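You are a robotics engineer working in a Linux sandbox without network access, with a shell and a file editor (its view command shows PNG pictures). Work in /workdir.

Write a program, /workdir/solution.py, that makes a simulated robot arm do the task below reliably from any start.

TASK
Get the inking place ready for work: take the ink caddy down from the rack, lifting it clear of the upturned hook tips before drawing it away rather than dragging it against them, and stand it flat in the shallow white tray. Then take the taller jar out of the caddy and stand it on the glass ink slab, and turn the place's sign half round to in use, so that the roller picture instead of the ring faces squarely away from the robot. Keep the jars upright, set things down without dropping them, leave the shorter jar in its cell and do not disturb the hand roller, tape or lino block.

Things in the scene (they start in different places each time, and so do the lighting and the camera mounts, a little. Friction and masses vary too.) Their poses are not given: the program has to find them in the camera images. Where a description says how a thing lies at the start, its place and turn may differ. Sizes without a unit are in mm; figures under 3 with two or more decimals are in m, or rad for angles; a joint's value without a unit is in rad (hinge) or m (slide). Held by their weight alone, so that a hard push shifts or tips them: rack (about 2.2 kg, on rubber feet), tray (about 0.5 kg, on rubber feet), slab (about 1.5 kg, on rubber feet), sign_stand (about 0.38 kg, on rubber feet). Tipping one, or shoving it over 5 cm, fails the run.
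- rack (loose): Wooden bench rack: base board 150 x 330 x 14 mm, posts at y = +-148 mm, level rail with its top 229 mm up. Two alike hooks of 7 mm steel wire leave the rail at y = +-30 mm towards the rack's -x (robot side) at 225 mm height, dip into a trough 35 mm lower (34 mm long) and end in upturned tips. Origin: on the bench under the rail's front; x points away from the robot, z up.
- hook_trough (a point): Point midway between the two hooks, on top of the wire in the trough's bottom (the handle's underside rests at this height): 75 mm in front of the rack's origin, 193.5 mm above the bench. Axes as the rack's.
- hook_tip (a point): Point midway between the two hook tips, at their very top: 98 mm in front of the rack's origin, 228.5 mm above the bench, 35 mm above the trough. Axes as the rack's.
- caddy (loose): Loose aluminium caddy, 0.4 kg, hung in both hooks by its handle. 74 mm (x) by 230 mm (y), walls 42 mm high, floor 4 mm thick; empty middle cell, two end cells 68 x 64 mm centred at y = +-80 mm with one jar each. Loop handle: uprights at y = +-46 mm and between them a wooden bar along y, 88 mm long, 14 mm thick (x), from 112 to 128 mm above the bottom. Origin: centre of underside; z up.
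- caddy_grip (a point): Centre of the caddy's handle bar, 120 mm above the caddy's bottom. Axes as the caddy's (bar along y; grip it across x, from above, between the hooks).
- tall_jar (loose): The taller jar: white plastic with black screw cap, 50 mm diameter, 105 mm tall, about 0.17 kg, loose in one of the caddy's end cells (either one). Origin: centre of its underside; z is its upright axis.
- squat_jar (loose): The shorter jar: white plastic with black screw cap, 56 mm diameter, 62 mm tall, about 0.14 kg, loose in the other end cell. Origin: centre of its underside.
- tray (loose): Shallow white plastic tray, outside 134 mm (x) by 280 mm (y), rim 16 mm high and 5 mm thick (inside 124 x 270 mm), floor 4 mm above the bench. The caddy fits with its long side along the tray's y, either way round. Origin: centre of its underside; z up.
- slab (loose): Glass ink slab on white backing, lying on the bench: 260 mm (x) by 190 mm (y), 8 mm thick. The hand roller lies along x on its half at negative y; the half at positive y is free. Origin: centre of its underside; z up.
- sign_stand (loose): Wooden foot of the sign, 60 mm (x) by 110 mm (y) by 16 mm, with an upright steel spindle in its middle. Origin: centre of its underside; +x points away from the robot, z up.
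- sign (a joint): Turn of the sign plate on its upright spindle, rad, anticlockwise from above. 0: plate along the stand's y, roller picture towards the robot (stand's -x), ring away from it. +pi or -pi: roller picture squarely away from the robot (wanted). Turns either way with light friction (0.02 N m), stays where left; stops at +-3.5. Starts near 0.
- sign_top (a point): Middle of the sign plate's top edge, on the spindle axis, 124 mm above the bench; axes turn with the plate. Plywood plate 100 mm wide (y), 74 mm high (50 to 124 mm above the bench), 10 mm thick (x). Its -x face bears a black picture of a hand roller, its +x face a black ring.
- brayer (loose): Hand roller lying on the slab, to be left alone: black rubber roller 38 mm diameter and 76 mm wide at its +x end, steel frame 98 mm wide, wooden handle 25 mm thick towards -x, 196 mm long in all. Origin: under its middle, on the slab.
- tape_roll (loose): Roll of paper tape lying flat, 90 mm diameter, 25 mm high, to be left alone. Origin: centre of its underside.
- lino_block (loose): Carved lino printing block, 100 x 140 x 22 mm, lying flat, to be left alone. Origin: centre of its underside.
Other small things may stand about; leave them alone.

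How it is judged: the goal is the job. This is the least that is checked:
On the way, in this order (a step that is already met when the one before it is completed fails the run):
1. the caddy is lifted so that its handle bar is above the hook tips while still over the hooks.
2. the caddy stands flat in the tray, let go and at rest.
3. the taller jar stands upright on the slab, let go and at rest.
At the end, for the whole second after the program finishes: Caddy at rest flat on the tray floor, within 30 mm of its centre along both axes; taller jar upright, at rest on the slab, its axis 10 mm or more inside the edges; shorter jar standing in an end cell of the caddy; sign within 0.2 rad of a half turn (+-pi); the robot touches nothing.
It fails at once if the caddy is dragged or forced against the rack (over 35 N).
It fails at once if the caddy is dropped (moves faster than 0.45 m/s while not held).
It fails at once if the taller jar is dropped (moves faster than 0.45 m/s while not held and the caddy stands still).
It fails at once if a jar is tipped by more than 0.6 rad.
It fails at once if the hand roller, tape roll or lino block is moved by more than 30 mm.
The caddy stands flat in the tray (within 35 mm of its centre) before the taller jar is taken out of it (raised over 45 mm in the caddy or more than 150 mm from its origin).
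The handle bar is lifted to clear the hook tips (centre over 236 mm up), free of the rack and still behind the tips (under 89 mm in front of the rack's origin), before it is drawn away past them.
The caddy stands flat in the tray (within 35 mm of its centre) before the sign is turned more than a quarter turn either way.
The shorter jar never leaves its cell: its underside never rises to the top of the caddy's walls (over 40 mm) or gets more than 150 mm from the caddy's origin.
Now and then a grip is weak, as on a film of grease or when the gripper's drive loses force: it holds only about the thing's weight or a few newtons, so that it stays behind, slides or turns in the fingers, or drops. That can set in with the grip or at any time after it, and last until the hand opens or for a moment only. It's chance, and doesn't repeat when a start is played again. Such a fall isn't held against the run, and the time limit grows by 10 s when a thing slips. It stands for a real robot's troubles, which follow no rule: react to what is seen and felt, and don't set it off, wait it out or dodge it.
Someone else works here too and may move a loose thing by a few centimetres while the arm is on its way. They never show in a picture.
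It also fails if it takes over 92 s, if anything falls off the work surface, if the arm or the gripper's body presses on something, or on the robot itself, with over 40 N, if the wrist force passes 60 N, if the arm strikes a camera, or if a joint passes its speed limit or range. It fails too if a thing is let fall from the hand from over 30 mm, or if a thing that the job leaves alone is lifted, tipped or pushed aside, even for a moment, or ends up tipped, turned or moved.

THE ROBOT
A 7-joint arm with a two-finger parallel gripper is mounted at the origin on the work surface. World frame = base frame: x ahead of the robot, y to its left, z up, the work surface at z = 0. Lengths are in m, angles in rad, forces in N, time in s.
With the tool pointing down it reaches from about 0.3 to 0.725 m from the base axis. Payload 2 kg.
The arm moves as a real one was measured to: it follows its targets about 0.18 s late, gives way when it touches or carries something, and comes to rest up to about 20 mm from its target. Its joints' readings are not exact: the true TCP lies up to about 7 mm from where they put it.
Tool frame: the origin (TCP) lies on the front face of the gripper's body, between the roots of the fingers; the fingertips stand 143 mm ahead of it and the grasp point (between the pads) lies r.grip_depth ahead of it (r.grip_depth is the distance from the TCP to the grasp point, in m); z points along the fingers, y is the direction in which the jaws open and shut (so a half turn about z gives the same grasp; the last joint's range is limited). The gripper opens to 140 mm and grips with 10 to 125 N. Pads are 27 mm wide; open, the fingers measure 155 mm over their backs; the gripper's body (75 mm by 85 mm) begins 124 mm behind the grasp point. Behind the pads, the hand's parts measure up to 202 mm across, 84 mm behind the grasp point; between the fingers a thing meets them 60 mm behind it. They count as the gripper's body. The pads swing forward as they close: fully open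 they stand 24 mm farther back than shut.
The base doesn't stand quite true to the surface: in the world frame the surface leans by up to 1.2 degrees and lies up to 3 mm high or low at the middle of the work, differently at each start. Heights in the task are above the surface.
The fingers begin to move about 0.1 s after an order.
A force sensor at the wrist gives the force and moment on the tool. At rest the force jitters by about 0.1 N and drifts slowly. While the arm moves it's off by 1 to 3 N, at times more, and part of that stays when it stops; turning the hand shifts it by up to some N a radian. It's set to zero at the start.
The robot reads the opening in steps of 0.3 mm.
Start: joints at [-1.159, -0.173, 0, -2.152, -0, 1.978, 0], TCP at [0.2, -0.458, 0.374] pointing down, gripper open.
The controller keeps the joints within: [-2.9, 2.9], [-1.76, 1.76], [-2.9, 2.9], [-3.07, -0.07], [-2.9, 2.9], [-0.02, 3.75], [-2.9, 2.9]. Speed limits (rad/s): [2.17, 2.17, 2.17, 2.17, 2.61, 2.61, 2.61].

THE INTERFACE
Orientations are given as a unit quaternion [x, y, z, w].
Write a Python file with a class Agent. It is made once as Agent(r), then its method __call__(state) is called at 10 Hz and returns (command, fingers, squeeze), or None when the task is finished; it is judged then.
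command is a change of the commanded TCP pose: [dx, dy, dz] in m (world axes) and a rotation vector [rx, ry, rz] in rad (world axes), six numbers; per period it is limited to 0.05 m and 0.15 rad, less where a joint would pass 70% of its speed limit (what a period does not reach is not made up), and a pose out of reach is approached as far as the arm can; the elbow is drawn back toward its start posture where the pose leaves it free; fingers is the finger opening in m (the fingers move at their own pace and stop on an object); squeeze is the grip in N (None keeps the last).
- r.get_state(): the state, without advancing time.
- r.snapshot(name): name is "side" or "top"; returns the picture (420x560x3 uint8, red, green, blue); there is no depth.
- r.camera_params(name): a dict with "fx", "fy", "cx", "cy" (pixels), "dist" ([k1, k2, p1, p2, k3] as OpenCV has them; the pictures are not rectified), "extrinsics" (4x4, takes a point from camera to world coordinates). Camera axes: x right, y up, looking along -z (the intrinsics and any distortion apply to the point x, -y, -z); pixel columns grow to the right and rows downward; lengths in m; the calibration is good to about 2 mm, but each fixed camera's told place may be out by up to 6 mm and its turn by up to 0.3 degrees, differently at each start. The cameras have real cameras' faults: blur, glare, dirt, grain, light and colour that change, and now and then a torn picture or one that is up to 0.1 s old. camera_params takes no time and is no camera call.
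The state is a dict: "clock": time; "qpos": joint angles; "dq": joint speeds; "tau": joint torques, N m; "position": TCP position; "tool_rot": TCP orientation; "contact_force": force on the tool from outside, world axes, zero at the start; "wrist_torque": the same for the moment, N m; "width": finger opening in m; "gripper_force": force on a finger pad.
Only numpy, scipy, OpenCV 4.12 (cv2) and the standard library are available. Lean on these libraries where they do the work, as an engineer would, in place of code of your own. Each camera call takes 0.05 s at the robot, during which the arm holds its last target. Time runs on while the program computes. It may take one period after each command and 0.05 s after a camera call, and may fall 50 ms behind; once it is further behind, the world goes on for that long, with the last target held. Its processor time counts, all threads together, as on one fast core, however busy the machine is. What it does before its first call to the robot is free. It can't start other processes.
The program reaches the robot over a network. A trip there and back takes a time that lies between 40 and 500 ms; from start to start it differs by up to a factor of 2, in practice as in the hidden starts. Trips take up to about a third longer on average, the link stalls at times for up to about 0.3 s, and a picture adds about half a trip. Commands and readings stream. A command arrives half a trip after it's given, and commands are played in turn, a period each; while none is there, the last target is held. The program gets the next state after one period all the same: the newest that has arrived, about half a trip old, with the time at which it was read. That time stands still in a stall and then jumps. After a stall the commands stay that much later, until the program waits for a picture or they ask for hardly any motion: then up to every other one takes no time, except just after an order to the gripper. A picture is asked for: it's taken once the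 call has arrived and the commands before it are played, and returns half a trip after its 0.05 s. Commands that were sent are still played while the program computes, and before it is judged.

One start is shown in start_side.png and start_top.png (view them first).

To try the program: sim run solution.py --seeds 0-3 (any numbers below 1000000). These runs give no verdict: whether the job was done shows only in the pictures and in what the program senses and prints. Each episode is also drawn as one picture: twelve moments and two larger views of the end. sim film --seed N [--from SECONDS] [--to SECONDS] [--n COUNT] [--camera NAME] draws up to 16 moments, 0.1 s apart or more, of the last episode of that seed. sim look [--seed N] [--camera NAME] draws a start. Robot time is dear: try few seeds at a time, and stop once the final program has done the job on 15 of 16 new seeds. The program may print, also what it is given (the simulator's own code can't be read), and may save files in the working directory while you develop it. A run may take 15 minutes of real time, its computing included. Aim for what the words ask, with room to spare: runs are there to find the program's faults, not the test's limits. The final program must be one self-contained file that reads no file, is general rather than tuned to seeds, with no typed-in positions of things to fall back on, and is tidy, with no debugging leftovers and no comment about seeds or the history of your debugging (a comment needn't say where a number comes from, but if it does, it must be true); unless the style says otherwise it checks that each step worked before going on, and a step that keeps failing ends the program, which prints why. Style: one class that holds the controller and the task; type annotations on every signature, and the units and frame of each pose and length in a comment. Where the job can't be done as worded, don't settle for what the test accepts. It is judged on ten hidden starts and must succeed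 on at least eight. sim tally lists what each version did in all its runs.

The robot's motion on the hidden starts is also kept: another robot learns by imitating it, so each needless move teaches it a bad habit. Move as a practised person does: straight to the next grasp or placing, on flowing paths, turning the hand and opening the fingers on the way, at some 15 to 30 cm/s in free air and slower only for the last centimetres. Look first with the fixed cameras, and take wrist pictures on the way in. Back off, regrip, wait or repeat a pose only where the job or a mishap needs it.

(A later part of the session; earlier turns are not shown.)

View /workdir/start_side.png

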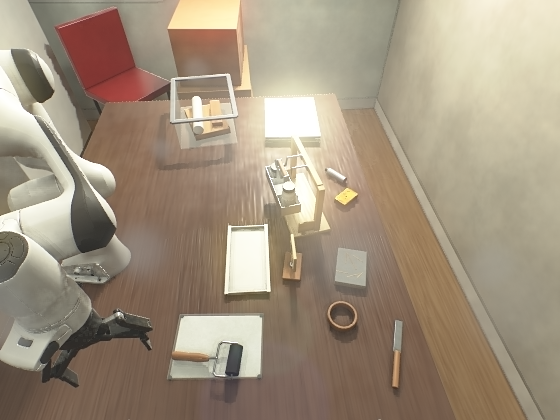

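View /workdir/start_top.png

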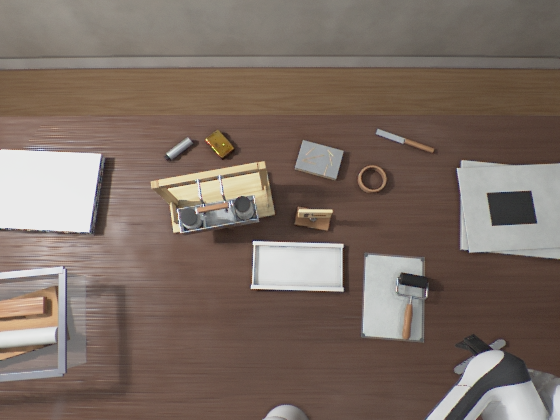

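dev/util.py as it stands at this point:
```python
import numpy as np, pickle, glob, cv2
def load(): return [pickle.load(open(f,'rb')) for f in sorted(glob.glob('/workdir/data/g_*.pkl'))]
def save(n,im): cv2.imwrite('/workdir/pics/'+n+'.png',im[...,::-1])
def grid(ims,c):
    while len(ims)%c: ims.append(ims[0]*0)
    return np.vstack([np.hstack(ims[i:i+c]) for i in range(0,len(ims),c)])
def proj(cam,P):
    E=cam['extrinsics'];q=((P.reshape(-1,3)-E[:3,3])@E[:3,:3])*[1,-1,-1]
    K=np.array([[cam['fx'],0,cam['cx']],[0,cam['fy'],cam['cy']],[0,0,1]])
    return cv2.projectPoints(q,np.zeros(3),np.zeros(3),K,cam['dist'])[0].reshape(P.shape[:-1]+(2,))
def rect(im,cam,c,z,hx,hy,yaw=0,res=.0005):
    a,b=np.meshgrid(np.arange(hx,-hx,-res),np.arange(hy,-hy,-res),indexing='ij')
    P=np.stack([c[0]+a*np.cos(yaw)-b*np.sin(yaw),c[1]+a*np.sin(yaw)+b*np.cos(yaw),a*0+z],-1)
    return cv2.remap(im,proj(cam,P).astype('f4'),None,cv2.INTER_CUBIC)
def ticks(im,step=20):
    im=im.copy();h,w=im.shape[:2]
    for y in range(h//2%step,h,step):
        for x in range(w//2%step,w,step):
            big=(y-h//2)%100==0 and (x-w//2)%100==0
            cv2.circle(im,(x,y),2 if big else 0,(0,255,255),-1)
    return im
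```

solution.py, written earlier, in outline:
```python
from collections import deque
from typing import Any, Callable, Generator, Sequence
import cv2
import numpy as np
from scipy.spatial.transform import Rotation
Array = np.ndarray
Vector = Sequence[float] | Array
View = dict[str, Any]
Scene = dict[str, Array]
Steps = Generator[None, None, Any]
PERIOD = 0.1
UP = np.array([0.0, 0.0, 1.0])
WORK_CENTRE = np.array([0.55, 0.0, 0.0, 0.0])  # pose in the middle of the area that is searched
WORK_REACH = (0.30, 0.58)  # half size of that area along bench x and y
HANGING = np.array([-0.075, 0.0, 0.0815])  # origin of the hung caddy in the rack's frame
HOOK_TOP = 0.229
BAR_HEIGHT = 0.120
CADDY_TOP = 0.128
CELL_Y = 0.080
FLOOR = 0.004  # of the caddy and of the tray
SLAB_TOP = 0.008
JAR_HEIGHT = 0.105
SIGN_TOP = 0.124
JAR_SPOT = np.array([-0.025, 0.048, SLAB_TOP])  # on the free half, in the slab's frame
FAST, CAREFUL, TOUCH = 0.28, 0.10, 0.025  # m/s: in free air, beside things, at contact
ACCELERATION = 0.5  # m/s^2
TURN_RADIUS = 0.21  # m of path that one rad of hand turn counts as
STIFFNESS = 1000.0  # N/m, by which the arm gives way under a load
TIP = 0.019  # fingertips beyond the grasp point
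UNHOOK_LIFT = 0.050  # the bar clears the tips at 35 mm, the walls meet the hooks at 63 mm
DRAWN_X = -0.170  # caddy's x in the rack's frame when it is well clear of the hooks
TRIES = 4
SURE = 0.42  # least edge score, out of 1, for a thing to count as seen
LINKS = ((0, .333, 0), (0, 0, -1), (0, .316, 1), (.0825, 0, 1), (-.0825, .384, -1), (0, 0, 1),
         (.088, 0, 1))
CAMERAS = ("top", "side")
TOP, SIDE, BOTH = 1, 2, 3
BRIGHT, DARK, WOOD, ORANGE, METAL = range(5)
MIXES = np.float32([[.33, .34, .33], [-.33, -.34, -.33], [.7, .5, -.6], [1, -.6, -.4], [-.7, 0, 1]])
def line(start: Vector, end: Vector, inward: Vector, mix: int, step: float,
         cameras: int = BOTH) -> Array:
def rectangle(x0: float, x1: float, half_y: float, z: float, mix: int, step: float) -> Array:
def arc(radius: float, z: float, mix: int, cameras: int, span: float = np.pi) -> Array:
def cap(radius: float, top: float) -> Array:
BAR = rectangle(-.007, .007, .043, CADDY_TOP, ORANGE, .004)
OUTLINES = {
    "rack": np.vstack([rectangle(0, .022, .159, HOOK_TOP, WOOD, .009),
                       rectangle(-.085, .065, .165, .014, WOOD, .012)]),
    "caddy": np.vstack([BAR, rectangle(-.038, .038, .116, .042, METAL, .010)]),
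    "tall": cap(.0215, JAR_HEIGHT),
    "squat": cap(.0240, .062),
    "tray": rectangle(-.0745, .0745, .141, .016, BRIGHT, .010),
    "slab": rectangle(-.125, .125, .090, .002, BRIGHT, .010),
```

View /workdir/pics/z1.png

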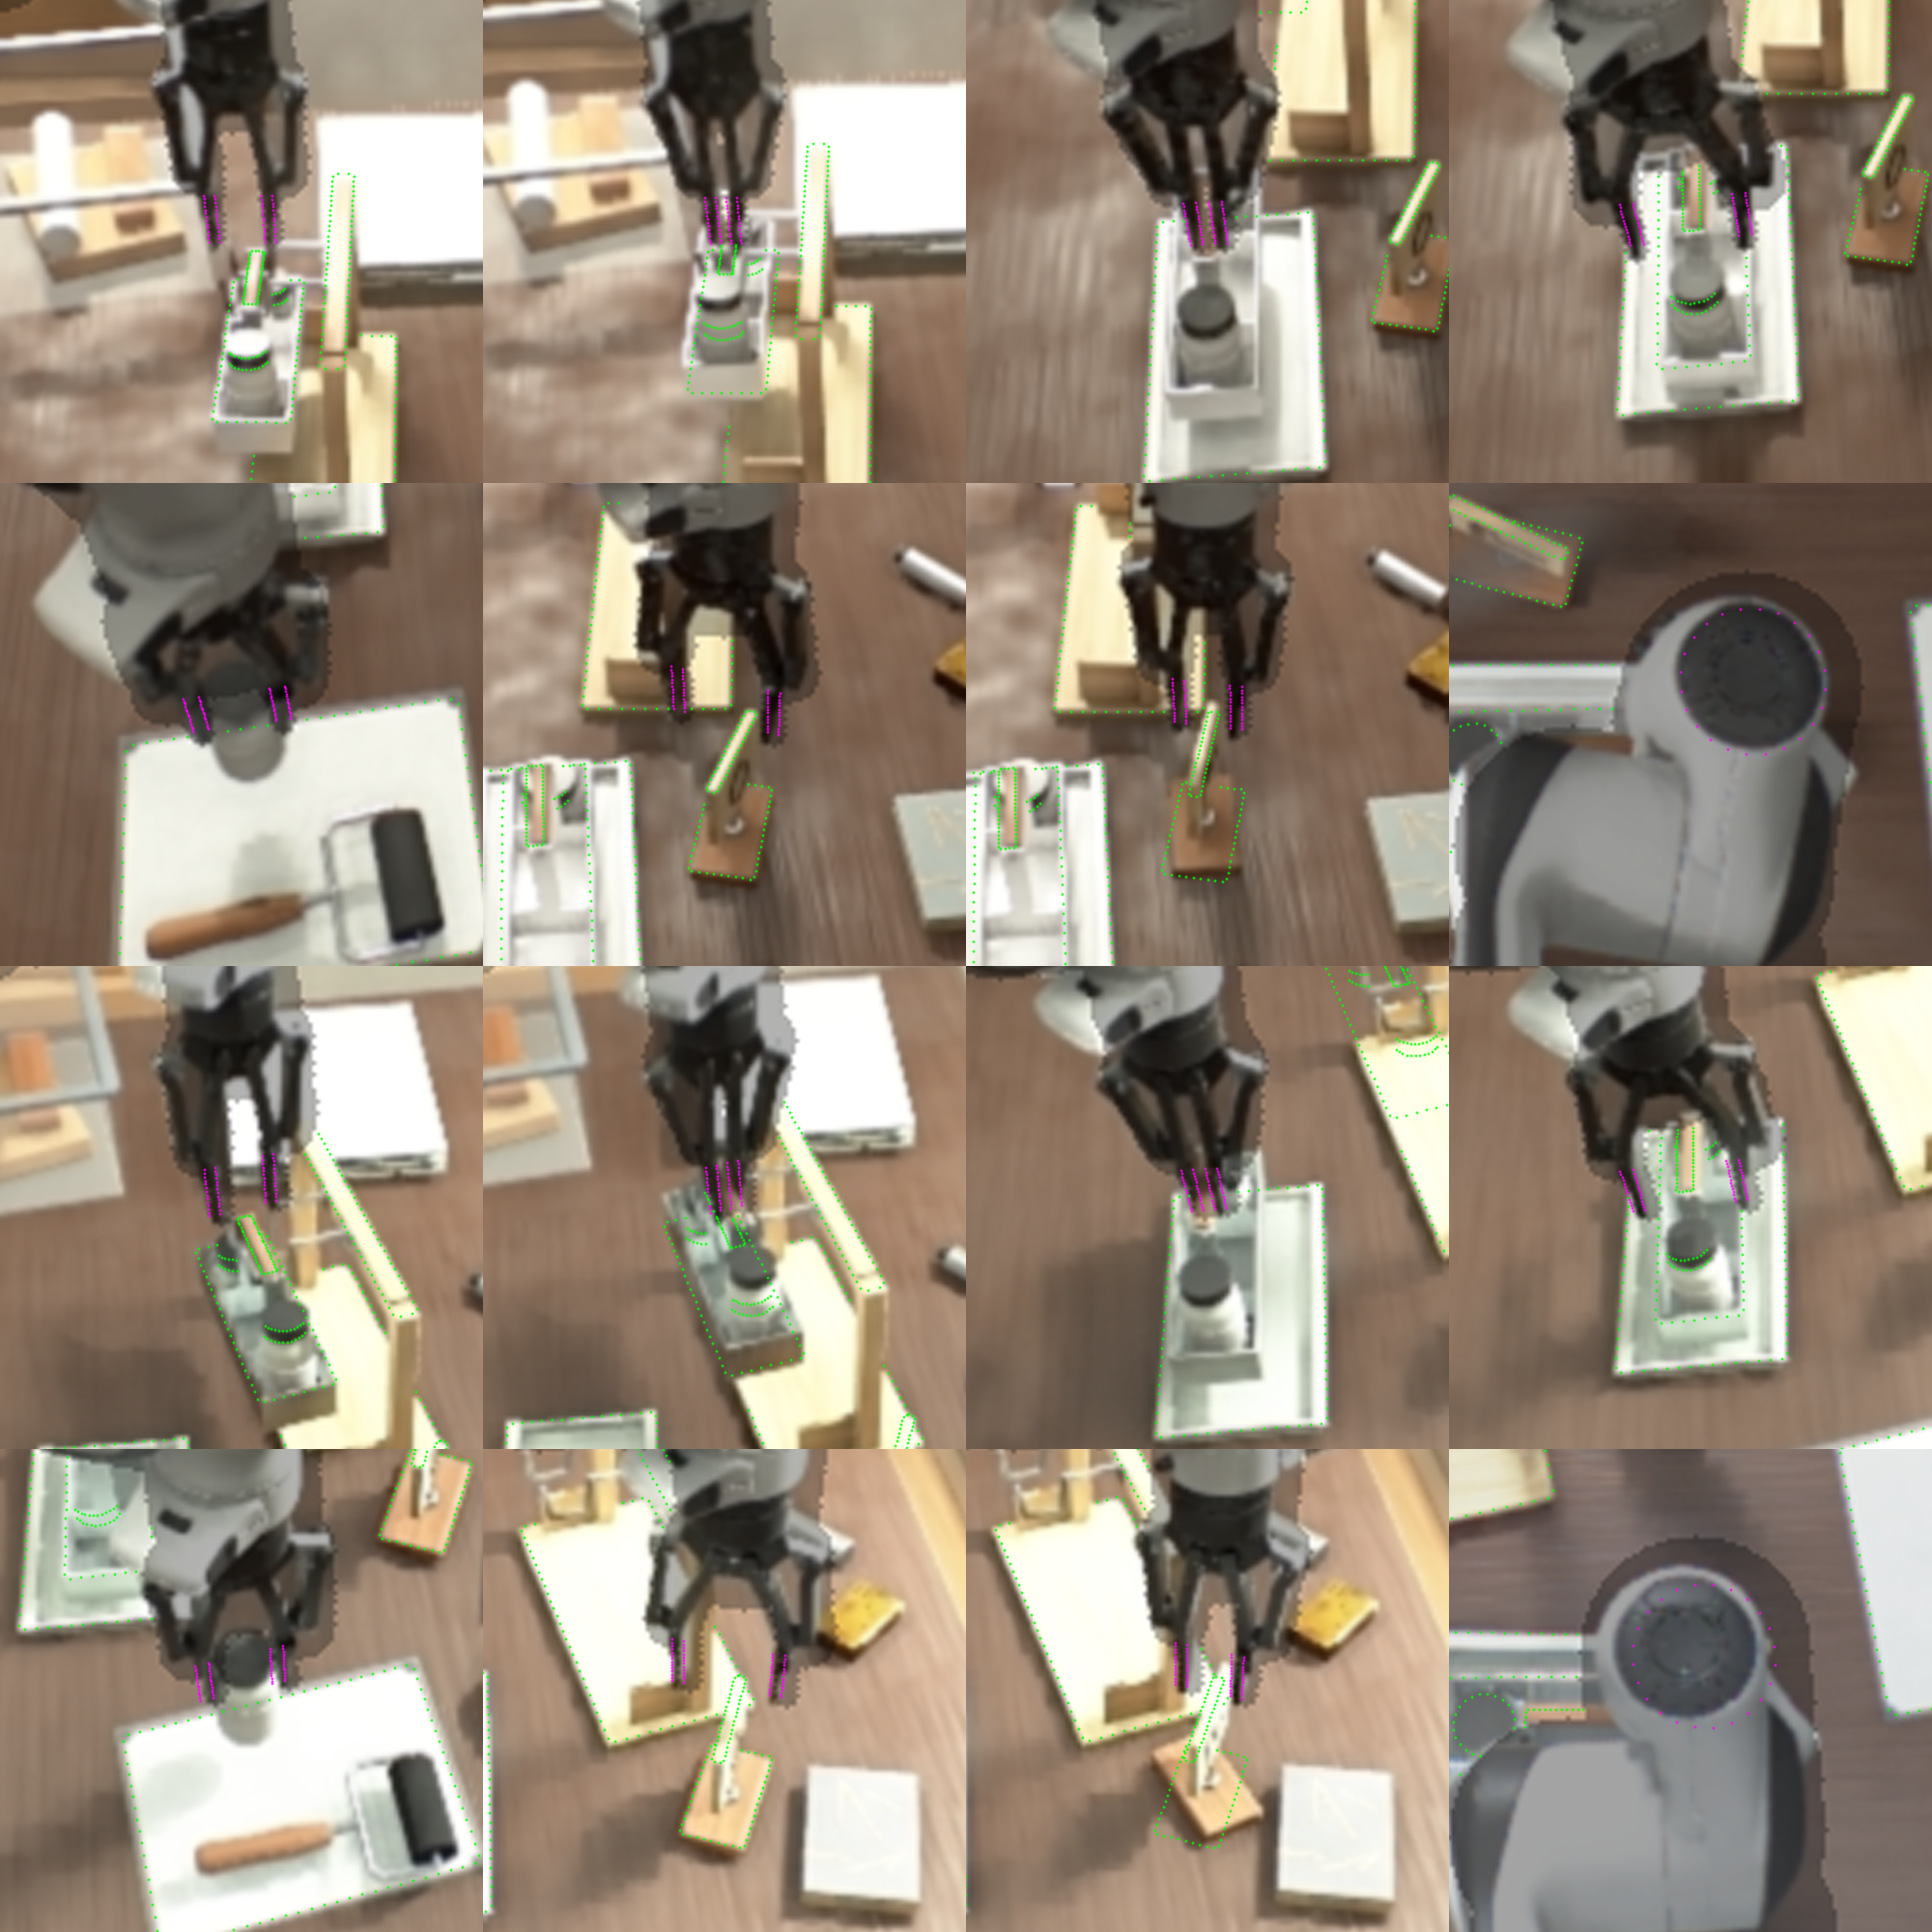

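```bash
cd /workdir/dev; cat > t7.py <<'E'
import sys;sys.path.insert(0,'/workdir')
from util import *
import solution as S
from scipy.spatial.transform import Rotation as R
np.set_printoptions(precision=0,suppress=True,linewidth=220,floatmode='fixed')
def fk(q):
    T=np.eye(4);Z=[];O=[]
    for t,(a,d,al) in zip(q,S.LINKS):
        c,s,ca,sa=np.cos(t),np.sin(t),np.cos(al*np.pi/2),np.sin(al*np.pi/2)
        T=T@np.array([[c,-s,0,a],[s*ca,c*ca,-sa,-sa*d],[s*sa,c*sa,ca,ca*d],[0,0,0,1]]);Z.append(T[:3,2]);O.append(T[:3,3])
    p=T[:3,3]+.2078*T[:3,2];Z=np.array(Z)
    return p,T[:3,:3],np.r_[np.cross(Z,p-np.array(O)).T,Z.T]
Q0=np.array([-1.159,-.173,0,-2.152,0,1.978,0])
def ik(q,p,r,k):
    q=q.copy()
    for i in range(4):
        a,b,J=fk(q);Ji=np.linalg.pinv(J)
        q+=Ji@np.r_[p-a,(r*R.from_matrix(b).inv()).as_rotvec()]
        if i==0:q+=k*(np.eye(7)-Ji@J)@(Q0-q)
    return q
def cmds(f,k):
    d=pickle.load(open('/workdir/data/r_%s.pkl'%f,'rb'));L=d['log'][:-1]
    p,r,_=fk(Q0);r=R.from_matrix(r);q=Q0.copy();out=[]
    for l in L:
        c=l['out'][0];p=p+c[:3];r=R.from_rotvec(c[3:])*r;q=ik(q,p,r,k);out.append(q)
    return L,np.array(out)
if __name__=='__main__':
    L,Q=cmds(sys.argv[1],float(sys.argv[2]))
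    for i in range(4,len(L),3):
        s=L[i]['st'];print('%.1f'%s['clock'],s['qpos']*1000,(Q[i-4]-s['qpos'])*1000,s['dq']*1000)
E
python3 t7.py 358975 0.0
```

```text
1.1 [-1158.  -172.     1. -2154.     0.  1978.     0.] [  1.  -0.   2.   6.   1. -13.   6.] [ 18.   0.  26. -18.  -0.  -0.  -0.]
1.4 [-1134.  -211.    32. -2196.     3.  1966.    65.] [ -1. -48.   4. -30.   8. -10.  16.] [ 147. -342.  183. -288.   56.  -94.  410.]
1.7 [-1076.  -357.   102. -2301.    38.  1923.   215.] [-12. -61.  10. -45.  13.  -3.  14.] [ 235. -580.  270. -381.  164. -178.  565.]
2.0 [ -996.  -521.   185. -2401.    98.  1867.   394.] [-32. -47.  20. -32.  21.  -3.  -2.] [ 292. -462.  269. -249.  216. -185.  604.]
2.3 [ -897.  -635.   268. -2452.   165.  1813.   587.] [-64. -51.  43. -23.  40. -13. -21.] [ 364. -301.  282.  -95.  230. -161.  685.]
2.6 [ -781.  -698.   354. -2462.   232.  1778.   804.] [-113.  -62.   75.  -11.   70.  -32.  -52.] [ 406. -124.  289.    1.  211.  -53.  753.]
2.9 [ -659.  -713.   442. -2454.   287.  1776.  1036.] [-182.  -75.  119.   22.  110.  -65.  -88.] [376.  -2. 302.  91. 158.  -0. 780.]
3.2 [ -556.  -687.   535. -2399.   319.  1777.  1275.] [-262.  -82.  170.   47.  161.  -79. -128.] [317. 244. 316. 276.  41.  42. 817.]
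3.5 [ -474.  -568.   633. -2298.   320.  1816.  1522.] [-363. -144.  238.   63.  219. -111. -174.] [222. 517. 337. 392.   1. 171. 819.]
3.8 [ -412.  -384.   735. -2161.   258.  1864.  1783.] [-506. -243.  342.   76.  306. -139. -231.] [ 216.  712.  336.  527. -404.  136.  937.]
4.1 [ -325.  -143.   816. -1984.    89.  1885.  2074.] [-781. -404.  549.   95.  471. -149. -319.] [ 434.  930.  157.  689. -721.    2. 1028.]
4.8 [  -44.   237.   731. -1663.  -129.  1849.  2377.] [-1307.  -812.   903.   -20.   728.  -150.  -494.] [ 60.  60. -55.  81.  -2. -39.   7.]
5.1 [  -22.   242.   709. -1647.  -133.  1842.  2381.] [-1428.  -856.  1009.    59.   767.  -174.  -462.] [ 238.   49. -223.   71.  -36.   -1.   37.]
5.4 [   55.   269.   632. -1647.  -137.  1854.  2388.] [-1531.  -915.  1119.    52.   791.  -157.  -470.] [ 228.  122. -249.  -79.   -5.  189.    1.]
5.7 [  119.   295.   557. -1698.  -137.  1934.  2388.] [-1588.  -970.  1219.    31.   820.  -160.  -493.] [ 192.   40. -231. -170.    0.  229.   -0.]
6.0 [  173.   297.   495. -1728.  -137.  1977.  2388.] [-1631.  -982.  1289.    21.   833.  -159.  -505.] [ 171.   -0. -182.  -19.    0.   59.    0.]
6.3 [  221.   293.   444. -1733.  -137.  1990.  2388.] [-1660.  -974.  1328.     8.   831.  -159.  -505.] [ 146.  -45. -164.  -39.   18.   41.    0.]
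6.6 [  261.   274.   397. -1749.  -120.  2000.  2388.] [-1681.  -946.  1361.     5.   812.  -158.  -507.] [ 124.  -70. -145.  -59.   74.   23.   -0.]
6.9 [  298.   258.   355. -1761.  -102.  2003.  2387.] [-1706.  -923.  1395.     7.   794.  -158.  -510.] [ 122.  -30. -130.  -22.  -24.   73.    5.]
7.2 [  331.   254.   318. -1762.   -93.  2005.  2384.] [-1740.  -919.  1432.     8.   785.  -160.  -506.] [ 107.  -12. -120.   -0.   38.   -0.  -29.]
7.5 [  358.   247.   284. -1762.   -73.  2002.  2363.] [-1763.  -894.  1449.    34.   748.  -190.  -482.] [  72.  -73. -100.    5.   72.  -74.  -76.]
8.0 [  394.   205.   242. -1720.   -47.  1926.  2335.] [-1798.  -827.  1468.    41.   697.  -171.  -448.] [ 79. -32. -82.  44.  32. -47. -38.]
8.3 [  407.   204.   229. -1718.   -43.  1922.  2332.] [-1815.  -817.  1475.    61.   685.  -190.  -443.] [ 64.   0. -49.   0.  30. -12.  -9.]
8.6 [  440.   178.   221. -1746.   -24.  1920.  2332.] [-1733.  -763.  1417.    22.   647.  -173.  -421.] [ 152. -244.   -8. -270.   94.   -0.   -4.]
8.9 [  487.    79.   220. -1853.     1.  1919.  2350.] [-1549.  -643.  1266.    10.   602.  -152.  -398.] [ 147. -360.   -2. -383.   72.    1.  110.]
9.2 [  507.   -19.   195. -1959.    16.  1920.  2357.] [-1399.  -561.  1140.    12.   588.  -145.  -414.] [  -1. -310. -217. -343.    2.   12.  -38.]
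9.4 [  493.  -111.   109. -2061.    17.  1928.  2267.] [-1299.  -484.  1059.    -2.   570.  -141.  -442.] [-146. -374. -343. -396.   -1.   15. -521.]
9.8 [  433.  -232.    -5. -2180.    17.  1928.  2082.] [-1203.  -381.  1004.     9.   539.  -137.  -428.] [-203. -333. -342. -310.   -1.    1. -584.]
10.1 [  365.  -312.  -108. -2251.     1.  1928.  1906.] [-1157.  -295.   976.    16.   504.  -129.  -418.] [-243. -182. -325. -148. -121.    0. -557.]
10.4 [  286.  -343.  -201. -2273.   -35.  1928.  1735.] [-1135.  -222.   969.    18.   472.  -113.  -401.] [-268.  -29. -275.  -16.  -98.    1. -529.]
10.7 [  223.  -344.  -252. -2311.   -50.  1961.  1622.] [-1122.  -164.   982.    24.   441.   -80.  -385.] [-148.   11.  -66. -331.   -9.  384. -214.]
11.3 [  191.  -267.  -237. -2460.   -50.  2179.  1594.] [-1103.  -189.  1014.    64.   446.  -137.  -375.] [-20.   5.  20.  -0.   1.  18.  -4.]
11.6 [  184.  -267.  -232. -2460.   -50.  2185.  1591.] [-1103.  -156.  1044.    26.   442.   -67.  -365.] [-52.   6.  48. -23.   0.  82. -30.]
11.9 [  167.  -240.  -216. -2487.   -50.  2252.  1583.] [-1099.  -140.  1062.    25.   432.   -56.  -348.] [ -61.  176.   58. -111.    1.  274.  -16.]
12.2 [  148.  -197.  -198. -2507.   -49.  2306.  1577.] [-1093.  -145.  1073.    22.   419.   -49.  -332.] [-62.  81.  59. -30.  22.  97. -13.]
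12.5 [  131.  -187.  -181. -2513.   -42.  2322.  1572.] [-1081.  -140.  1067.    18.   408.   -42.  -321.] [-53.  15.  52. -21.  22.  47. -25.]
12.8 [  114.  -184.  -164. -2518.   -38.  2335.  1570.] [-1071.  -127.  1060.    14.   398.   -32.  -314.] [-49.   4.  53. -16.  11.  42.  -0.]
13.1 [   99.  -184.  -149. -2520.   -33.  2345.  1566.] [-1062.  -110.  1057.     8.   385.   -18.  -303.] [-55.   1.  45.  17.  32.   4. -37.]
13.4 [   85.  -184.  -136. -2515.   -28.  2345.  1561.] [-1041.  -130.  1031.    13.   388.   -46.  -306.] [-39. -10.  44.  36.  17.   1.  -6.]
13.7 [   73.  -210.  -123. -2481.   -26.  2289.  1560.] [-1015.  -147.   987.    16.   399.   -73.  -317.] [ -50. -176.   26.  185.    1. -369.  -34.]
14.0 [   28.  -250.  -130. -2451.   -26.  2221.  1500.] [-980. -132.  940.   21.  388.  -78. -303.] [-219.  -21. -121.   13.    0.  -49. -365.]
14.7 [  -46.  -250.  -174. -2450.   -26.  2212.  1378.] [-953.  -97.  934.   29.  345.  -67. -261.] [-1.  0. -2. -0. -0. -1. -0.]
15.0 [  -55.  -245.  -174. -2451.   -26.  2211.  1367.] [-964.  -86.  918.   23.  326.  -58. -278.] [-68.  79.   0. -12.  -1.  -0. -72.]
15.3 [  -68.  -185.  -174. -2484.   -26.  2286.  1351.] [-972.  -73.  957.   10.  291.  -25. -239.] [ -19.  297.    1. -159.    0.  414.  -31.]
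15.6 [  -78.  -108.  -164. -2515.   -23.  2384.  1346.] [-988.  -63.  988.    3.  231.  -10. -188.] [-40. 172.  52. -44.  31. 202. -15.]
15.9 [  -91.   -88.  -148. -2518.   -15.  2409.  1344.] [-981.  -55.  984.   -4.  204.    2. -168.] [-42.   0.  50.  -1.  26.  26.  -6.]
16.2 [ -103.   -88.  -134. -2520.    -7.  2418.  1342.] [-965.  -58.  969.   -7.  207.    2. -170.] [-37.   0.  44. -16.  25.  41.  -8.]
16.4 [ -111.   -88.  -125. -2525.    -2.  2429.  1340.] [-956.  -55.  961.   -9.  208.    7. -169.] [-34.  -0.  39. -32.  18.  48.  -8.]
16.8 [ -121.   -89.  -113. -2530.     1.  2438.  1338.] [-945.  -53.  950.   -7.  205.    2. -167.] [-33. -34.  30.  -6.   1.  63.  -5.]
17.1 [ -131.   -89.  -104. -2531.     2.  2438.  1337.] [-935.  -53.  940.   -6.  203.    1. -166.] [-30.   1.  32.   0.   1.  -0.   1.]
17.4 [ -141.  -101.   -94. -2527.     2.  2423.  1337.] [-908. -110.  906.   13.  253.  -65. -204.] [ -37. -166.   33.   80.   -0. -286.    0.]
17.7 [ -152.  -197.   -84. -2466.     2.  2264.  1337.] [-870. -134.  838.   23.  305.  -84. -249.] [ -34. -365.   31.  259.    1. -593.   -1.]
18.0 [ -162.  -283.   -77. -2385.     2.  2104.  1337.] [-852. -120.  778.   34.  312.  -86. -267.] [ -44. -186.   -1.  257.   -0. -415.   -7.]
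18.3 [ -205.  -302.   -92. -2334.     1.  2043.  1279.] [-845.  -79.  746.   36.  274.  -66. -264.] [-205.    9. -182.   66.  -37.  -27. -390.]
18.6 [ -281.  -262.  -171. -2290.   -14.  2042.  1124.] [-848.  -12.  768.   59.  204.  -51. -206.] [-276.  268. -285.  267.  -20.    1. -580.]
18.9 [ -360.  -159.  -244. -2184.   -15.  2037.   959.] [-841.   24.  792.   68.  110.  -46. -121.] [-255.  386. -184.  403.   -1.  -37. -489.]
19.2 [ -424.   -55.  -271. -2097.   -14.  2035.   856.] [-810.   28.  796.   46.   43.  -18.  -52.] [-148.  291.   -0.   94.   12.   64. -177.]
19.5 [ -445.    39.  -264. -2116.     2.  2131.   830.] [-787.   14.  791.   -7.  -22.   24.    2.] [ -65.  331.   79. -184.   71.  467.  -37.]
20.2 [ -482.   123.  -226. -2162.    22.  2250.   818.] [-744.  -10.  750.   -2.  -79.   -2.   40.] [-22.   0.  23.   0.  12.  15.  -7.]
20.5 [ -502.   127.  -207. -2181.    33.  2287.   807.] [-725.    3.  730.   -3.  -95.    4.   51.] [ -86.   56.   77. -130.   53.  226.  -54.]
20.8 [ -526.   154.  -185. -2209.    45.  2345.   795.] [-699.    7.  702.   -2. -123.    7.   70.] [-73.  84.  71. -45.  19. 128. -20.]
21.1 [ -546.   163.  -165. -2213.    47.  2362.   793.] [-678.   14.  680.   -6. -135.   15.   77.] [-64.  -0.  60.  -0.   0.  14.  -2.]
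21.4 [ -564.   163.  -148. -2214.    47.  2368.   792.] [-658.   27.  659.   -9. -144.   25.   83.] [-55.  14.  55. -11. -10.  28.  -1.]
21.7 [ -578.   167.  -133. -2216.    47.  2372.   792.] [-645.   18.  646.   -6. -139.   14.   81.] [-45.  -0.  46.   1.   0.   1.  -0.]
22.0 [ -590.   157.  -122. -2213.    47.  2369.   792.] [-637.    5.  639.   -0. -124.  -10.   71.] [ -33. -127.   31.   61.    1. -143.    1.]
22.1 [ -595.   122.  -117. -2191.    47.  2313.   792.] [-644.  -45.  646.   25.  -66.  -77.   32.] [ -34. -282.   28.  186.    1. -455.    0.]
22.6 [ -601.    37.   -93. -2156.    47.  2203.   807.] [-621.  -11.  642.    2.  -39.  -25.   66.] [ -0.  -7. 120.   0.   0. -37. 244.]
22.9 [ -569.    35.   -28. -2157.    41.  2192.   974.] [-589.  -43.  638.  -25.  -17.  -19.   97.] [252. -35. 264. -20. -30. -35. 817.]
23.2 [ -485.    23.    53. -2161.    34.  2183.  1234.] [-598.  -34.  636.  -14.  -12.  -20.   90.] [281. -25. 251.  -1. -16. -19. 851.]
23.5 [ -401.    21.   122. -2159.    28.  2180.  1485.] [-602.   11.  646.   32.  -43.  -35.  113.] [292.   0. 203.  54. -30. -33. 832.]
23.8 [ -309.    44.   176. -2106.    13.  2158.  1735.] [-593.   88.  652.   75. -117.  -44.  161.] [327. 196. 145. 297. -68. -94. 823.]
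24.6 [ -153.   207.   206. -1890.   -23.  2092.  2070.] [-628.   42.  636.  -23. -179.  -24.   72.] [  0.  18. -15.  27.   0. -14.   1.]
24.9 [ -150.   210.   204. -1888.   -24.  2091.  2075.] [-571.   96.  630.   36. -221.  -49.  155.] [ 59.  31. -23.   7. -14.   1.  75.]
25.2 [ -121.   249.   184. -1888.   -33.  2112.  2100.] [-570.  100.  632.   22. -254.  -29.  179.] [ 92. 237. -84. -12. -35. 231.  61.]
25.5 [  -98.   313.   160. -1900.   -39.  2185.  2109.] [-566.   90.  627.    4. -301.  -31.  211.] [ 63. 132. -74. -44.  -2. 174.   8.]
25.8 [  -83.   324.   142. -1907.   -39.  2208.  2110.] [-577.   89.  635.   -3. -316.  -26.  222.] [ 49.   0. -53.  -1.  -1.  35.   3.]
26.1 [  -70.   324.   128. -1910.   -39.  2219.  2111.] [-597.   79.  651.  -16. -315.  -21.  223.] [ 18.  -0. -19. -12.   0.  20.   0.]
26.4 [  -61.   324.   117. -1917.   -39.  2231.  2111.] [-613.   69.  665.  -25. -312.  -18.  223.] [ 37. -12. -43. -38.  -0.  41.   0.]
26.7 [  -50.   318.   105. -1926.   -39.  2237.  2111.] [-626.   71.  678.  -21. -310.  -21.  222.] [ 37. -13. -38. -11.  -0.   3.  -0.]
26.9 [  -42.   317.    98. -1928.   -39.  2240.  2111.] [-634.   72.  685.  -20. -310.  -24.  222.] [ 36.  -0. -31.  -0.  -0.  -1.   0.]
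27.3 [  -32.   317.    88. -1928.   -39.  2240.  2111.] [-649.   74.  701.  -19. -313.  -25.  187.] [ 9.  0. -9. -0. -1.  0. -1.]
27.6 [  -32.   316.    88. -1929.   -39.  2240.  2009.] [-681.   88.  737.  -18. -336.  -30.   82.] [  -0.   -5.   -1.   -6.    1.    0. -739.]
27.9 [  -34.   313.    91. -1933.   -39.  2240.  1696.] [-734.  117.  798.  -11. -380.  -41.   39.] [  -55.   -12.    53.   -17.    -4.    -1. -1257.]
28.2 [  -61.   310.   118. -1938.   -47.  2240.  1310.] [-763.  153.  838.   -3. -423.  -55.   60.] [  -96.   -11.    97.   -19.   -37.    -0. -1298.]
28.4 [  -81.   309.   138. -1941.   -54.  2240.  1040.] [-798.  194.  886.    4. -472.  -74.  -30.] [  -88.     0.    90.    -5.   -38.    -1. -1302.]
28.8 [ -113.   309.   171. -1943.   -65.  2242.   546.] [-817.  241.  920.   11. -524. -100.  104.] [ -55.    0.   57.   -5.  -18.   11. -892.]
29.1 [ -131.   309.   191. -1945.   -71.  2246.   210.] [-844.  294.  963.   19. -583. -133.   82.] [  -68.    -0.    73.    -9.   -16.    13. -1283.]
29.4 [ -151.   309.   213. -1947.   -76.  2247.  -191.] [-860.  352. 1000.   29. -645. -170.  125.] [  -62.     0.    68.    -6.   -13.     1. -1309.]
29.7 [ -169.   309.   232. -1948.   -80.  2247.  -584.] [-873.  412. 1033.   38. -705. -208.  161.] [  -56.    -0.    60.    -6.   -13.    -0. -1307.]
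30.0 [ -181.   309.   245. -1950.   -83.  2247.  -937.] [-876.  451. 1053.   44. -743. -235.  280.] [  -9.    0.    9.   -0.   -0.    0. -935.]
30.1 [ -181.   309.   245. -1950.   -83.  2247. -1047.] [-879.  459. 1059.   45. -752. -241.  339.] [   0.    0.   -1.    0.   -0.   -1. -622.]
30.6 [ -177.   309.   241. -1950.   -83.  2247. -1149.] [-884.  459. 1063.   45. -752. -241.  440.] [ 59.  -2. -54.   0.   1.   1. -19.]
30.9 [ -154.   307.   220. -1950.   -83.  2248. -1152.] [-906.  461. 1084.   45. -752. -241.  443.] [ 78.  -4. -74.   1.   0.   8. -15.]
31.2 [ -133.   307.   197. -1950.   -83.  2252. -1155.] [-928.  461. 1107.   45. -752. -245.  446.] [ 71.   1. -83.   0.   1.   5.  -9.]
31.5 [ -115.   307.   176. -1950.   -80.  2252. -1158.] [-946.  461. 1128.   45. -755. -245.  450.] [ 62.  -2. -65.  -1.  22.   1. -15.]
31.8 [  -99.   302.   159. -1950.   -68.  2252. -1173.] [-983.  452. 1184.   65. -735. -283.  432.] [ 31. -61. -43.   1.  68.  -1. -92.]
```

```bash
cd /workdir/dev; sed -i 's/(Q0-q)$/((Q0-q)*[0,0,1,0,0,0,0])/' t7.py; cat > t8.py <<'E'
from t7 import *
for k in(.05,.06,.07,.08,.1):
    L,Q=cmds('358975',k);q=np.array([l['st']['qpos'] for l in L]);print(k,(Q[:-4]-q[4:]).std(0)*1000)
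E
python3 t8.py;python3 t7.py 358975 0.07 | cut -c1-5,58-200 | head -90
```

```text
0.05 [636. 771. 534.  48. 723. 485. 258.]
0.06 [100.  34. 107.  26.  49.  23.  81.]
0.07 [78. 30. 83. 26. 39. 22. 79.]
0.08 [57. 26. 59. 26. 29. 22. 78.]
0.1 [50. 25. 49. 26. 20. 21. 78.]
1.1 [ 1.  -0.   1.   6.   1. -13.   6.] [ 18.   0.  26. -18.  -0.  -0.  -0.]
1.4 [ 2. -47.   2. -30.   8. -10.  16.] [ 147. -342.  183. -288.   56.  -94.  410.]
1.7 [-2. -60.   1. -45.   9.  -2.  17.] [ 235. -580.  270. -381.  164. -178.  565.]
2.0 [-9. -45.   1. -33.  10.  -2.   8.] [ 292. -462.  269. -249.  216. -185.  604.]
2.3 [22. -43.  10. -24.  18.  -8.   1.] [ 364. -301.  282.  -95.  230. -161.  685.]
2.6 [47. -44.  27. -14.  34. -20. -15.] [ 406. -124.  289.    1.  211.  -53.  753.]
2.9 [86. -37.  53.  17.  54. -39. -33.] [376.  -2. 302.  91. 158.  -0. 780.]
3.2 [128.  -14.   83.   39.   79.  -35.  -50.] [317. 244. 316. 276.  41.  42. 817.]
3.5 [179.  -29.  125.   49.   96.  -45.  -66.] [222. 517. 337. 392.   1. 171. 819.]
3.8 [252.  -47.  195.   57.  109.  -45.  -75.] [ 216.  712.  336.  527. -404.  136.  937.]
4.1 [398.   10.  374.   67.   58.  -16.  -21.] [ 434.  930.  157.  689. -721.    2. 1028.]
4.8 [411.   42.  442.  -47. -118.  -28.   61.] [ 60.  60. -55.  81.  -2. -39.   7.]
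5.1 [242.   91.  312.   31. -134.  -45.   98.] [ 238.   49. -223.   71.  -36.   -1.   37.]
5.4 [213.   69.  268.   21. -122.  -18.   90.] [ 228.  122. -249.  -79.   -5.  189.    1.]
5.7 [204.   36.  243.   -3. -107.   -4.   79.] [ 192.   40. -231. -170.    0.  229.   -0.]
6.0 [193.   18.  220.  -15.  -84.    7.   64.] [ 171.   -0. -182.  -19.    0.   59.    0.]
6.3 [183.   -6.  200.  -29.  -53.   12.   46.] [ 146.  -45. -164.  -39.   18.   41.    0.]
6.6 [172.  -15.  183.  -33.  -38.   17.   25.] [ 124.  -70. -145.  -59.   74.   23.   -0.]
6.9 [159.  -17.  167.  -32.  -26.   20.    7.] [ 122.  -30. -130.  -22.  -24.   73.    5.]
7.2 [144.  -20.  150.  -31.  -20.   20.   -0.] [ 107.  -12. -120.   -0.   38.   -0.  -29.]
7.5 [131.  -32.  138.   -4.  -12.  -16.   -5.] [  72.  -73. -100.    5.   72.  -74.  -76.]
8.0 [131.  -11.  139.    4.  -12.   -6.   -4.] [ 79. -32. -82.  44.  32. -47. -38.]
8.3 [108.  -16.  112.   25.   -2.  -28.  -14.] [ 64.   0. -49.   0.  30. -12.  -9.]
8.6 [99. -48.  95. -13.   5. -15.  -5.] [ 152. -244.   -8. -270.   94.   -0.   -4.]
8.9 [95. -54.  83. -24.  15.   5.   7.] [ 147. -360.   -2. -383.   72.    1.  110.]
9.2 [85. -53.  76. -23.  28.  19.  -9.] [  -1. -310. -217. -343.    2.   12.  -38.]
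9.4 [92. -70.  77. -36.  44.  20. -40.] [-146. -374. -343. -396.   -1.   15. -521.]
9.8 [76. -58.  83. -23.  38.  15. -24.] [-203. -333. -342. -310.   -1.    1. -584.]
10.1 -68. -49.  80. -12.  25.   0. -18.] [-243. -182. -325. -148. -121.    0. -557.]
10.4 -60. -45.  71.  -3.  23. -15. -19.] [-268.  -29. -275.  -16.  -98.    1. -529.]
10.7 -55. -29.  58.   8.  15.  -5. -29.] [-148.   11.  -66. -331.   -9.  384. -214.]
11.3 -49. -60.  40.  49.  16. -69. -33.] [-20.   5.  20.  -0.   1.  18.  -4.]
11.6 -59. -28.  52.  10.  21.  -3. -37.] [-52.   6.  48. -23.   0.  82. -30.]
11.9 -56. -16.  50.  11.  27.  -0. -39.] [ -61.  176.   58. -111.    1.  274.  -16.]
12.2 -51. -27.  45.   8.  34.   1. -42.] [-62.  81.  59. -30.  22.  97. -13.]
12.5 -48. -25.  42.   5.  33.   6. -41.] [-53.  15.  52. -21.  22.  47. -25.]
12.8 -44. -15.  37.   2.  35.  13. -44.] [-49.   4.  53. -16.  11.  42.  -0.]
13.1 -41.  -2.  34.  -4.  35.  24. -44.] [-55.   1.  45.  17.  32.   4. -37.]
13.4 -38. -17.  33.   1.  31.   0. -39.] [-39. -10.  44.  36.  17.   1.  -6.]
13.7 -36. -25.  31.   3.  32. -20. -38.] [ -50. -176.   26.  185.    1. -369.  -34.]
14.0 -20. -14.  21.   8.  26. -25. -23.] [-219.  -21. -121.   13.    0.  -49. -365.]
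14.7   1.  -4.  18.  18.  15. -26.  -5.] [-1.  0. -2. -0. -0. -1. -0.]
15.0 -23.  -2.  11.  14.  11. -21. -34.] [-68.  79.   0. -12.  -1.  -0. -72.]
15.3 -26.  -1.  20.   3.  17.   1. -32.] [ -19.  297.    1. -159.    0.  414.  -31.]
15.6 -29. -11.  23.  -1.  26.   5. -37.] [-40. 172.  52. -44.  31. 202. -15.]
15.9 -28. -10.  22.  -8.  27.  14. -38.] [-42.   0.  50.  -1.  26.  26.  -6.]
16.2 -27. -12.  21. -11.  26.  15. -37.] [-37.   0.  44. -16.  25.  41.  -8.]
16.4 -29. -10.  24. -13.  28.  19. -38.] [-34.  -0.  39. -32.  18.  48.  -8.]
16.8 -28.  -8.  22. -10.  28.  15. -38.] [-33. -34.  30.  -6.   1.  63.  -5.]
17.1 -28.  -8.  22. -10.  28.  14. -38.] [-30.   1.  32.   0.   1.  -0.   1.]
17.4 -28. -47.  21.   7.  21. -43. -32.] [ -37. -166.   33.   80.   -0. -286.    0.]
17.7 -26. -45.  20.  13.  12. -47. -24.] [ -34. -365.   31.  259.    1. -593.   -1.]
18.0 -25. -22.  19.  24.   8. -42. -22.] [ -44. -186.   -1.  257.   -0. -415.   -7.]
18.3 -19.   3.  -5.  28.  -6. -31. -36.] [-205.    9. -182.   66.  -37.  -27. -390.]
18.6 -15.  34.  -6.  55.  -8. -35. -38.] [-276.  268. -285.  267.  -20.    1. -580.]
18.9 -15.  41.  -2.  67.   1. -42. -38.] [-255.  386. -184.  403.   -1.  -37. -489.]
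19.2 -13.  31.   5.  46.  21. -18. -35.] [-148.  291.   -0.   94.   12.   64. -177.]
19.5 -25.   8.  21.  -7.  23.  24. -31.] [ -65.  331.   79. -184.   71.  467.  -37.]
20.2 -13. -23.   9.  -2.  21.  -2. -31.] [-22.   0.  23.   0.  12.  15.  -7.]
20.5 -18. -12.  13.  -3.  20.   4. -31.] [ -86.   56.   77. -130.   53.  226.  -54.]
20.8 -16. -11.  12.  -2.  24.   8. -34.] [-73.  84.  71. -45.  19. 128. -20.]
21.1 -16.  -7.  11.  -6.  26.  15. -36.] [-64.  -0.  60.  -0.   0.  14.  -2.]
21.4 -13.   4.   9. -10.  26.  27. -36.] [-55.  14.  55. -11. -10.  28.  -1.]
21.7 -12.  -4.   8.  -6.  22.  15. -33.] [-45.  -0.  46.   1.   0.   1.  -0.]
22.0 -12. -15.   7.  -1.  12.  -9. -26.] [ -33. -127.   31.   61.    1. -143.    1.]
22.1 -16. -55.  11.  25.  -8. -77. -10.] [ -34. -282.   28.  186.    1. -455.    0.]
22.6   2. -14.  16.   2. -20. -25.  52.] [ -0.  -7. 120.   0.   0. -37. 244.]
22.9  33. -42.  18. -25. -23. -19. 102.] [252. -35. 264. -20. -30. -35. 817.]
23.2  29. -31.  11. -14. -20. -20.  95.] [281. -25. 251.  -1. -16. -19. 851.]
23.5  33.   3.   6.  32. -20. -35.  96.] [292.   0. 203.  54. -30. -33. 832.]
23.8  36.  47.   1.  74. -23. -40.  94.] [327. 196. 145. 297. -68. -94. 823.]
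24.6 -30. -33.  -8. -26.  -7.  -9. -45.] [  0.  18. -15.  27.   0. -14.   1.]
24.9  15.   8. -17.  30. -14. -27.  18.] [ 59.  31. -23.   7. -14.   1.  75.]
25.2  15.   3. -16.  15. -13.   0.  20.] [ 92. 237. -84. -12. -35. 231.  61.]
25.5  13. -15. -12.  -6. -15.   8.  25.] [ 63. 132. -74. -44.  -2. 174.   8.]
25.8  11. -17. -11. -14. -14.  17.  25.] [ 49.   0. -53.  -1.  -1.  35.   3.]
26.1  10. -27. -11. -27. -11.  21.  24.] [ 18.  -0. -19. -12.   0.  20.   0.]
26.4  11. -36. -11. -36.  -7.  23.  22.] [ 37. -12. -43. -38.  -0.  41.   0.]
26.7   9. -34. -10. -32.  -2.  20.  20.] [ 37. -13. -38. -11.  -0.   3.  -0.]
26.9  10. -33. -12. -31.   1.  17.  17.] [ 36.  -0. -31.  -0.  -0.  -1.   0.]
27.3   4. -33.  -7. -31.   2.  17. -21.] [ 9.  0. -9. -0. -1.  0. -1.]
27.6  -12.  -32.   10.  -30.   -4.   17. -137.] [  -0.   -5.   -1.   -6.    1.    0. -739.]
27.9  -40.  -28.   40.  -27.  -15.   18. -200.] [  -55.   -12.    53.   -17.    -4.    -1. -1257.]
28.2  -42.  -24.   43.  -22.  -18.   19. -204.] [  -96.   -11.    97.   -19.   -37.    -0. -1298.]
28.4  -49.  -22.   52.  -20.  -21.   20. -323.] [  -88.     0.    90.    -5.   -38.    -1. -1302.]
28.8  -42.  -20.   45.  -18.  -19.   18. -220.] [ -55.    0.   57.   -5.  -18.   11. -892.]
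29.1  -46.  -19.   48.  -16.  -20.   14. -276.] [  -68.    -0.    73.    -9.   -16.    13. -1283.]
29.4  -46.  -17.   48.  -14.  -23.   11. -266.] [  -62.     0.    68.    -6.   -13.     1. -1309.]
29.7  -47.  -16.   48.  -11.  -25.   10. -262.] [  -56.    -0.    60.    -6.   -13.    -0. -1307.]
30.0  -37.  -15.   38.  -10.  -23.    9. -165.] [  -9.    0.    9.   -0.   -0.    0. -935.]
```

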